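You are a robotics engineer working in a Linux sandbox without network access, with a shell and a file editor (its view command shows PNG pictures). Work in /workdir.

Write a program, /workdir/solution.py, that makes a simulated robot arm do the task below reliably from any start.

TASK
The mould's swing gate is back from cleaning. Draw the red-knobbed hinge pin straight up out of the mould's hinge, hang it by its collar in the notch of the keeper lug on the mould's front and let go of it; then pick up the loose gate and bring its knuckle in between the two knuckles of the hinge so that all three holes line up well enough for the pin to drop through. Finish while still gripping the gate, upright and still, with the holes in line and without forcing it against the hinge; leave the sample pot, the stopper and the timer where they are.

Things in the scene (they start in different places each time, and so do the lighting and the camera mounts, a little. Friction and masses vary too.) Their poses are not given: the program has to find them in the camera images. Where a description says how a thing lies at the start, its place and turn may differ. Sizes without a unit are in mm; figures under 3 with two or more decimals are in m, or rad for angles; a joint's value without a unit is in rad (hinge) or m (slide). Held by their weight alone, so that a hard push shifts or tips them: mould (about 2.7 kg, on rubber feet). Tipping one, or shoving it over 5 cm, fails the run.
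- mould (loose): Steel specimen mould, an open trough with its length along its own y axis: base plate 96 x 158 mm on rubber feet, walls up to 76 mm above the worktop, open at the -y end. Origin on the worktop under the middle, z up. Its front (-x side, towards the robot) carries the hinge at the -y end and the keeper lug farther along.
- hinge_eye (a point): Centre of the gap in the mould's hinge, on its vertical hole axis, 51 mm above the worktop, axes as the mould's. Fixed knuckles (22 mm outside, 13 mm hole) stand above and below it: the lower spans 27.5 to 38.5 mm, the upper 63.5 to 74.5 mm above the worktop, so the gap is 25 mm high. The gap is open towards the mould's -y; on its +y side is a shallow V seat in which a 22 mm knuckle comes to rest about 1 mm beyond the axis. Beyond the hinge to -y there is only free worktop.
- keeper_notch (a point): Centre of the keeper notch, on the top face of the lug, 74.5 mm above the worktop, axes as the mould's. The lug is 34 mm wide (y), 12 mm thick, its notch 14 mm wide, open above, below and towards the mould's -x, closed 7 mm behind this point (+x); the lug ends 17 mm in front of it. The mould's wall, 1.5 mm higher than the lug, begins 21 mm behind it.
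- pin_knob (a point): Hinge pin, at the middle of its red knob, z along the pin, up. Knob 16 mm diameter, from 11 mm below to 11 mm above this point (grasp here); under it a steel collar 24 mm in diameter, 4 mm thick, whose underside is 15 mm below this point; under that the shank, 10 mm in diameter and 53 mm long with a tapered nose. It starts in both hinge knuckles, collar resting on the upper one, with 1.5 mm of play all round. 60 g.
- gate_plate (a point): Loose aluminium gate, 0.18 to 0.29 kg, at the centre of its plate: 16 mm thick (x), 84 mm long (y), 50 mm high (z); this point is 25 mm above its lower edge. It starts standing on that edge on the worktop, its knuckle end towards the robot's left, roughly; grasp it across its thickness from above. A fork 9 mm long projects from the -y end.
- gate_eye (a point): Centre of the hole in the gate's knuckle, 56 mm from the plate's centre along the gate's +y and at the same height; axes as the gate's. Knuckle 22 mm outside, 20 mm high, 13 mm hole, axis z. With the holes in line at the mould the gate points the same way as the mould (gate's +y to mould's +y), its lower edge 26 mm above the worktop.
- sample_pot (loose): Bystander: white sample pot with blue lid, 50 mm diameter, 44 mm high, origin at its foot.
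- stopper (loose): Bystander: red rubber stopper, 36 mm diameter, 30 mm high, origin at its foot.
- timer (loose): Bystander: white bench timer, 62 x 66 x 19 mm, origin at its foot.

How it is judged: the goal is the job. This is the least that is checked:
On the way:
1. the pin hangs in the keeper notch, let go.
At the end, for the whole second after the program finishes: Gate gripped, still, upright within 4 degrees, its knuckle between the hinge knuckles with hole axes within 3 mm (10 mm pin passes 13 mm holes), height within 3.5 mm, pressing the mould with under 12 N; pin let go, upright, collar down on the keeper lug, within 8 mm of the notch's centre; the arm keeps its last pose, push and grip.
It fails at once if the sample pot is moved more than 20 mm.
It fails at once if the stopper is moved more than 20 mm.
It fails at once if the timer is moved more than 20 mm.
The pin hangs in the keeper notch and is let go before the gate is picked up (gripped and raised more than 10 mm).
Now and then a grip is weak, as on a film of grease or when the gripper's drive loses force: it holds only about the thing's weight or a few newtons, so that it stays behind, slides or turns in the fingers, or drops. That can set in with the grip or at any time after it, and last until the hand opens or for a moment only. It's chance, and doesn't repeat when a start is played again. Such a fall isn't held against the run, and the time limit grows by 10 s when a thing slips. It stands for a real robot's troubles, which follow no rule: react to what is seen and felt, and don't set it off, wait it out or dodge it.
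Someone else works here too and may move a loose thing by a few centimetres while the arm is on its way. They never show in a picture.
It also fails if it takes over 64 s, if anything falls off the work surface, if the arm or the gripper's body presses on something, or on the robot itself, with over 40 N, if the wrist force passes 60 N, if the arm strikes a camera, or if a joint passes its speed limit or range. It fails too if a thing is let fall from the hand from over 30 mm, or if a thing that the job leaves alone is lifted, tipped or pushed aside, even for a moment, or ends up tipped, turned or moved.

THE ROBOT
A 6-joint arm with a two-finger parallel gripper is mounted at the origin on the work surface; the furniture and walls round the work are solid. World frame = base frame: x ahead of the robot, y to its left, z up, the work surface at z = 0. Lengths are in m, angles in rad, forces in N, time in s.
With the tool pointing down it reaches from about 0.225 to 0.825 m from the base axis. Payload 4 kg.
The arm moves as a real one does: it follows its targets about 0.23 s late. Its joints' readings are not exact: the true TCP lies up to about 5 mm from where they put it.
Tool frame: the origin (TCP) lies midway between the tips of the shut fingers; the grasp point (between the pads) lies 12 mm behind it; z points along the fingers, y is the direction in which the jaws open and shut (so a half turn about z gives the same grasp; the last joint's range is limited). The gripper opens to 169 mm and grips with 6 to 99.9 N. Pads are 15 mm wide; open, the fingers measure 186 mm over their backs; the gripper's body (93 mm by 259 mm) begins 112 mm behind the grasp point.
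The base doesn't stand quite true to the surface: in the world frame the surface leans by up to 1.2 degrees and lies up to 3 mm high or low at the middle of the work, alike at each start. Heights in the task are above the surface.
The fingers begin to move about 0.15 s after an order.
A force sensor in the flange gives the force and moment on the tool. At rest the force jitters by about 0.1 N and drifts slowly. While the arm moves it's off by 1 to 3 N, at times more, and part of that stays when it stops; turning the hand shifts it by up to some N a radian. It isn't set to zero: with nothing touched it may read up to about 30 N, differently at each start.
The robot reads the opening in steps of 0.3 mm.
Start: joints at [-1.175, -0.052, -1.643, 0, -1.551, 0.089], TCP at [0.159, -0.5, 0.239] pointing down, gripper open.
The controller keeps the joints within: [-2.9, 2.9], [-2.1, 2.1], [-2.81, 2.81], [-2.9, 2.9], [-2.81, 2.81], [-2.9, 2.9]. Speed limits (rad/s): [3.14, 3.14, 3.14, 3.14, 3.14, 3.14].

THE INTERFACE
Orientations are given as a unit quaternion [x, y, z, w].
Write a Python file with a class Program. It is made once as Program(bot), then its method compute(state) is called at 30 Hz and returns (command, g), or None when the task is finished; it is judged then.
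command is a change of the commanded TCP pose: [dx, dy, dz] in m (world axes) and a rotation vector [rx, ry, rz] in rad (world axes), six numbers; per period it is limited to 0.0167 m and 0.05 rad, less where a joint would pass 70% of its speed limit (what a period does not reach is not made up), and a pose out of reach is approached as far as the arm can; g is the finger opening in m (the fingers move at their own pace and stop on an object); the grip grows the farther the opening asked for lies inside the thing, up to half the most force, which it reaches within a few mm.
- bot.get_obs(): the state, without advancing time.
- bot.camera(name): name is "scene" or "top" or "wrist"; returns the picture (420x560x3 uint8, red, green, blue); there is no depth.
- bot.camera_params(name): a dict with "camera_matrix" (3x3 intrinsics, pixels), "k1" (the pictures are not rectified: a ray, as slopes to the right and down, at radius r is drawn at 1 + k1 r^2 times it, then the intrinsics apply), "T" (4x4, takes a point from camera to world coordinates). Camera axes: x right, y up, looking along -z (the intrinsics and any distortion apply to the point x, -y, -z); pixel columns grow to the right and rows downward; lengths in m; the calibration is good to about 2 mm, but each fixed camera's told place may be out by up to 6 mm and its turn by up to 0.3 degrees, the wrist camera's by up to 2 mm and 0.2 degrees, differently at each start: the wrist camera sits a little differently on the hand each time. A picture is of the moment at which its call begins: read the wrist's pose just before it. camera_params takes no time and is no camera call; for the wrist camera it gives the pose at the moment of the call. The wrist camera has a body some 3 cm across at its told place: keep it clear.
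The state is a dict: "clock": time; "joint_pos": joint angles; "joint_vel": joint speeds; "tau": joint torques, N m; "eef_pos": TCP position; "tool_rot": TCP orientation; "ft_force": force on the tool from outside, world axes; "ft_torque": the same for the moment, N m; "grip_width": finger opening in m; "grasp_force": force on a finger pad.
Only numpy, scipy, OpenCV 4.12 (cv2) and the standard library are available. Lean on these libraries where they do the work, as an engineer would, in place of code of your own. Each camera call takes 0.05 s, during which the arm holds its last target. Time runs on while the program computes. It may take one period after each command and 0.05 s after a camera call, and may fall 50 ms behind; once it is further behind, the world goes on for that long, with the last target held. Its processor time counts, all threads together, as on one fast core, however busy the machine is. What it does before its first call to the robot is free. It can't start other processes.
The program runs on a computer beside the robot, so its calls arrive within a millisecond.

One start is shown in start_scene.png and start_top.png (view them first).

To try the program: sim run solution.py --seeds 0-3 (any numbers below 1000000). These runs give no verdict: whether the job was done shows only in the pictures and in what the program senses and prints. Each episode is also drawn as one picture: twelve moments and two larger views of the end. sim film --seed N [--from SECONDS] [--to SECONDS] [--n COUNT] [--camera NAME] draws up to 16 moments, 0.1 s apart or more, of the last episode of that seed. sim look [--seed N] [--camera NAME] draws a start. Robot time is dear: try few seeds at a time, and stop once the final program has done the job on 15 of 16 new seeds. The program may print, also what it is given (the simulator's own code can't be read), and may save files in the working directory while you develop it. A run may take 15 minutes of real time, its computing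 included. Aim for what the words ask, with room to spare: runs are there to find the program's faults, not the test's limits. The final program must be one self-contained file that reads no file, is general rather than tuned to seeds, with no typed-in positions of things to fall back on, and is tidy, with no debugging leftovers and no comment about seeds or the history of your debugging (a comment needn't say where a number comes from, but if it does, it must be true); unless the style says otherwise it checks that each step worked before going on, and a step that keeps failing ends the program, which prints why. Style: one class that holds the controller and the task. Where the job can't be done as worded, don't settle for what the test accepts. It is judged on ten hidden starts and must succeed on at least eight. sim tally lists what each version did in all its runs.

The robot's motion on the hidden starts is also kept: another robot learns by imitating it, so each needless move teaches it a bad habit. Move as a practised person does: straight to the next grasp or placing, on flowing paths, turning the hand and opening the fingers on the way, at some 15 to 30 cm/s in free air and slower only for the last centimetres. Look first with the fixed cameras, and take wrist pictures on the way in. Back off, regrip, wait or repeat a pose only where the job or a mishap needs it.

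```bash
cd /workdir; ls -la; sim --help; nproc; python3 -c "import sys;print(sys.version)"; pip list 2>/dev/null
```

View /workdir/start_scene.png

View /workdir/start_top.png

```text
total 592
drwxr-xr-x  3 agent agent   4096 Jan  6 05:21 .
drwxr-xr-x 23 root  root    4096 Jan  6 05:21 ..
drwxr-xr-x  2 agent agent   4096 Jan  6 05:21 pics
-rw-r--r--  1 agent agent 277816 Jan  1  1970 start_scene.png
-rw-r--r--  1 agent agent 314149 Jan  1  1970 start_top.png
usage: sim [-h] {run,look,film,tally} ...

positional arguments:
  {run,look,film,tally}

options:
  -h, --help            show this help message and exit
4
3.13.15 (main, Aug  5 2026, 12:25:43) [GCC 15.3.0]
```

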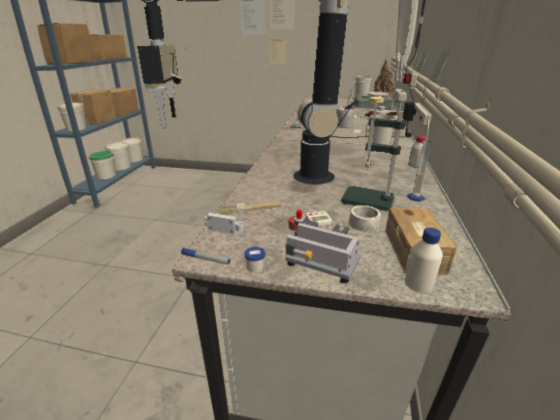

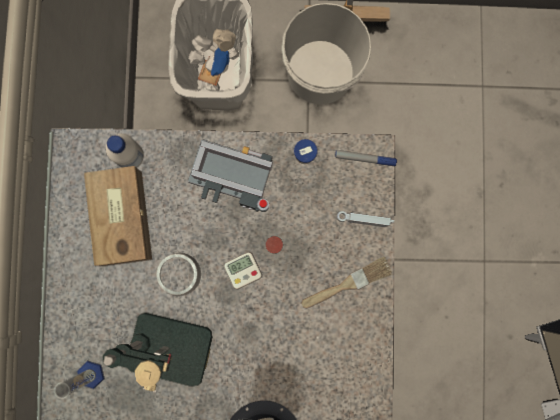

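```bash
cd /workdir; for c in run look film tally; do sim $c --help; done; ls pics; python3 -c "import cv2,scipy,numpy;print(cv2.__version__,scipy.__version__,numpy.__version__)"; python3 -c "import matplotlib"; for s in 0 1 2 3 4 5; do sim look --seed $s --camera top; done; ls pics
```

```text
usage: sim run [-h] [--seeds SEEDS] [--film] program

positional arguments:
  program

options:
  -h, --help     show this help message and exit
  --seeds SEEDS
  --film
usage: sim look [-h] [--seed SEED] [--camera CAMERA]

options:
  -h, --help       show this help message and exit
  --seed SEED
  --camera CAMERA
usage: sim film [-h] [--seed SEED] [--from START] [--to STOP] [--n N]
                [--camera CAMERA]

options:
  -h, --help       show this help message and exit
  --seed SEED
  --from START
  --to STOP
  --n N
  --camera CAMERA
usage: sim tally [-h] [program]

positional arguments:
  program

options:
  -h, --help  show this help message and exit
4.12.0 1.16.1 2.3.5
picture: /workdir/pics/look_1.png
picture: /workdir/pics/look_2.png
picture: /workdir/pics/look_3.png
picture: /workdir/pics/look_4.png
picture: /workdir/pics/look_5.png
picture: /workdir/pics/look_6.png
look_1.png
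look_2.png
look_3.png
look_4.png
look_5.png
look_6.png
Traceback (most recent call last):
  File "<string>", line 1, in <module>
    import matplotlib
ModuleNotFoundError: No module named 'matplotlib'
```

```bash
cd /workdir; cat > probe.py <<'E'
import numpy as np, cv2, pickle, os, time
class Program:
    def __init__(s,bot):
        s.bot=bot
        d={'obs':bot.get_obs()}
        for n in ('top','scene','wrist'):
            d[n]=(bot.camera(n),bot.camera_params(n))
        os.makedirs('d0',exist_ok=True)
        k=len(os.listdir('d0'))
        pickle.dump(d,open(f'd0/{time.time_ns()}_{np.random.randint(1e6)}.pk','wb'))
        np.set_printoptions(precision=4,suppress=True)
        print(d['obs'])
        for n in ('top','scene','wrist'): print(n,d[n][1])
    def compute(s,st): return None
E
time sim run probe.py --seeds 0-1; ls d0 pics
python3 -c "
import cv2,numpy as np
im=[cv2.imread(f'pics/look_{i}.png') for i in range(1,7)]
print(im[0].shape)
cv2.imwrite('m.png',np.vstack([np.hstack(im[:3]),np.hstack(im[3:])]))"
```

View /workdir/m.png

```text
seed 0: ran (1.45 s)
  peaks (forces smoothed over 0.04 s; joint_speed as a share of its limit): {'wrist_N': 0.02, 'joint_speed': 0.0}
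  printed:
    {'clock': 0.0, 'joint_pos': array([-1.1738, -0.0525, -1.6432,  0.0035, -1.5492,  0.0886]), 'joint_vel': array([ 0.0006, -0.0006, -0.0009, -0.0008, -0.0018, -0.0001]), 'tau': array([ -0.0625, -24.9752,  26.6082,  -1.3506,  -0.0668,   0.0054]), 'eef_pos': array([ 0.1608, -0.5003,  0.2383]), 'tool_rot': array([ 0.8073, -0.5901,  0.0017, -0.0011]), 'ft_force': array([  4.0139,   7.3428, -12.2755]), 'ft_torque': array([ 0.2431, -0.0186,  0.0697]), 'grasp_force': 0.0, 'grip_width': 0.169092}
    top {'camera_matrix': array([[669.2307,   0.    , 278.2095],
           [  0.    , 669.2307, 215.4648],
           [  0.    ,   0.    ,   1.    ]]), 'k1': -0.09146140727077506, 'T': array([[ 0.0026,  0.9942, -0.108 ,  0.3458],
           [-1.    ,  0.0033,  0.0064, -0.001 ],
           [ 0.0067,  0.1079,  0.9941,  1.3868],
           [ 0.    ,  0.    ,  0.    ,  1.    ]])}
    scene {'camera_matrix': array([[327.834 ,   0.    , 277.9565],
           [  0.    , 327.834 , 211.1891],
           [  0.    ,   0.    ,   1.    ]]), 'k1': -0.05441835335622614, 'T': array([[-0.1564, -0.467 ,  0.8703,  1.2076],
           [ 0.9874, -0.0524,  0.1494,  0.0906],
           [-0.0241,  0.8827,  0.4693,  0.4862],
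           [ 0.    ,  0.    ,  0.    ,  1.    ]])}
    wrist {'camera_matrix': array([[461.2994,   0.    , 282.8334],
           [  0.    , 461.2994, 209.8932],
           [  0.    ,   0.    ,   1.    ]]), 'k1': -0.015782668835378596, 'T': array([[-0.9526,  0.2956,  0.0721,  0.1993],
           [-0.3043, -0.9241, -0.2313, -0.5754],
           [-0.0018, -0.2423,  0.9702,  0.463 ],
           [ 0.    ,  0.    ,  0.    ,  1.    ]])}
seed 1: ran (1.45 s)
  peaks (forces smoothed over 0.04 s; joint_speed as a share of its limit): {'wrist_N': 0.02, 'joint_speed': 0.0}
  printed:
    {'clock': 0.0, 'joint_pos': array([-1.1737, -0.0525, -1.6433,  0.0035, -1.5492,  0.0887]), 'joint_vel': array([-0.0004,  0.0002, -0.0007, -0.0002,  0.0012,  0.0013]), 'tau': array([ -0.0596, -24.9928,  26.6149,  -1.3486,  -0.0519,   0.0125]), 'eef_pos': array([ 0.1608, -0.5003,  0.2383]), 'tool_rot': array([ 0.8073, -0.5901,  0.0016, -0.0011]), 'ft_force': array([ 0.9908, -7.2652, -3.1726]), 'ft_torque': array([0.0266, 0.0039, 0.0184]), 'grasp_force': 0.0, 'grip_width': 0.169092}
    top {'camera_matrix': array([[669.2307,   0.    , 278.2095],
           [  0.    , 669.2307, 215.4648],
           [  0.    ,   0.    ,   1.    ]]), 'k1': -0.09146140727077506, 'T': array([[-0.0193,  0.9963, -0.0835,  0.3456],
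           [-0.9998, -0.0184,  0.0115, -0.0117],
           [ 0.0099,  0.0837,  0.9964,  1.3824],
           [ 0.    ,  0.    ,  0.    ,  1.    ]])}
    scene {'camera_matrix': array([[327.834 ,   0.    , 277.9565],
           [  0.    , 327.834 , 211.1891],
           [  0.    ,   0.    ,   1.    ]]), 'k1': -0.05441835335622614, 'T': array([[-0.1651, -0.4911,  0.8553,  1.2237],
           [ 0.9863, -0.0783,  0.1454,  0.109 ],
           [-0.0044,  0.8676,  0.4973,  0.4889],
           [ 0.    ,  0.    ,  0.    ,  1.    ]])}
    wrist {'camera_matrix': array([[461.2994,   0.    , 282.8334],
           [  0.    , 461.2994, 209.8932],
           [  0.    ,   0.    ,   1.    ]]), 'k1': -0.015782668835378596, 'T': array([[-0.9526,  0.2956,  0.0721,  0.1993],
           [-0.3043, -0.9241, -0.2313, -0.5754],
           [-0.0018, -0.2423,  0.9702,  0.463 ],
           [ 0.    ,  0.    ,  0.    ,  1.    ]])}
2 run
d0:
1799212936003519535_132603.pk
1799212936225416835_156175.pk

pics:
look_1.png
look_2.png
look_3.png
look_4.png
look_5.png
look_6.png
(420, 560, 3)

real	0m4.688s
user	0m0.055s
sys	0m0.004s
```

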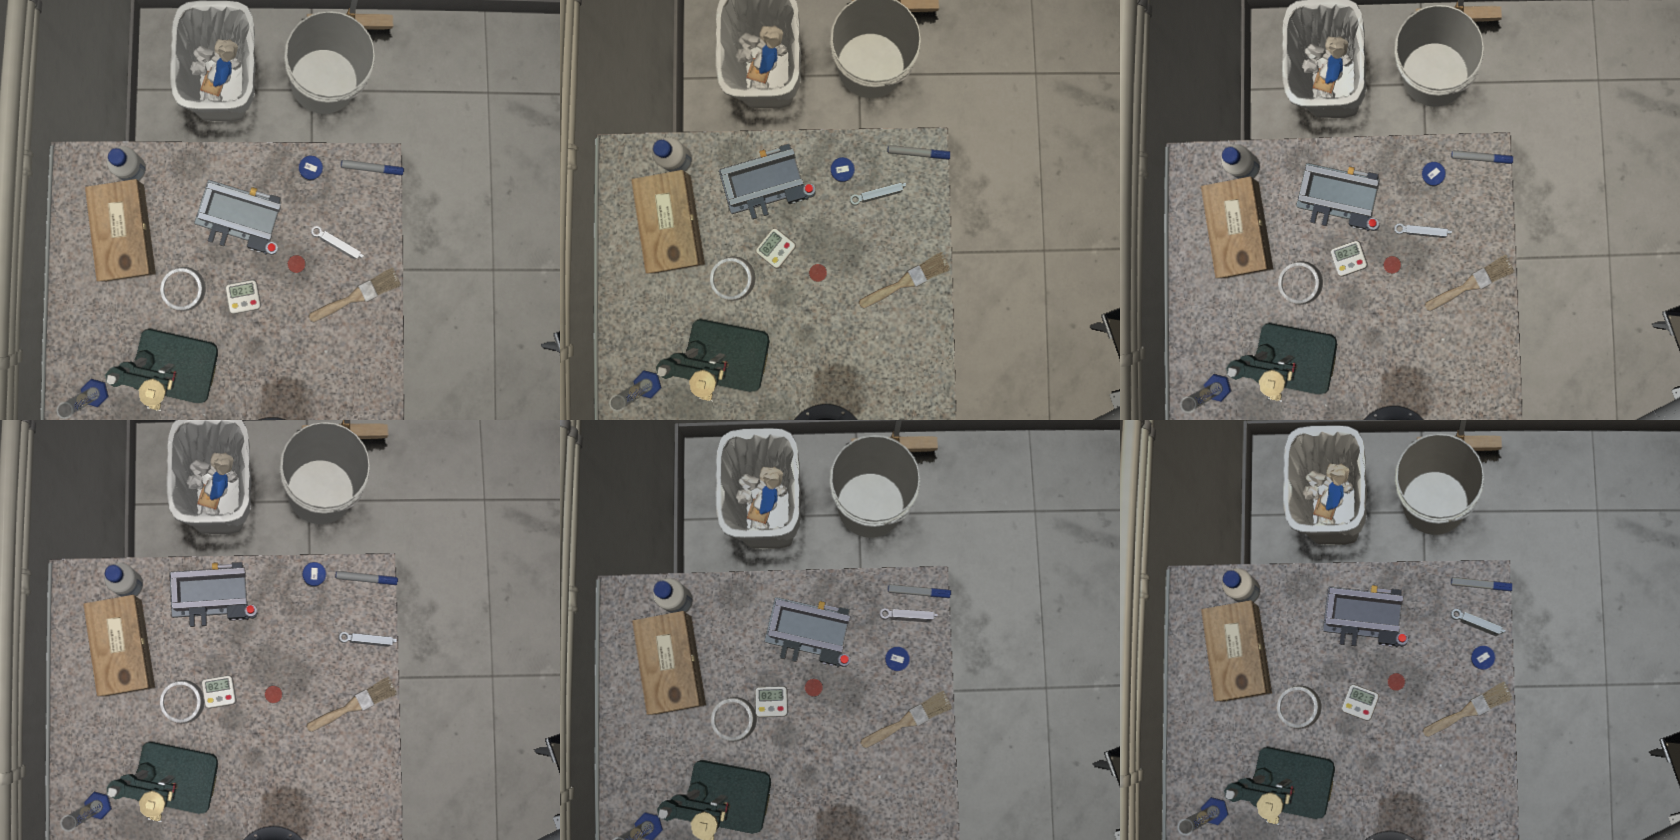

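```bash
cd /workdir; python3 -c "
import cv2,numpy as np,pickle,glob
fs=sorted(glob.glob('d0/*'))
r=[]
for f in fs:
    d=pickle.load(open(f,'rb'))
    a=cv2.resize(d['top'][0][130:300,150:410,::-1],None,fx=3.5,fy=3.5,interpolation=cv2.INTER_CUBIC)
    b=cv2.resize(d['scene'][0][150:320,150:410,::-1],None,fx=3.5,fy=3.5,interpolation=cv2.INTER_CUBIC)
    r.append(np.hstack([a,b]))
cv2.imwrite('m.png',np.vstack(r));cv2.imwrite('w.png',d['wrist'][0][:,:,::-1])"
```

View /workdir/m.png

View /workdir/w.png

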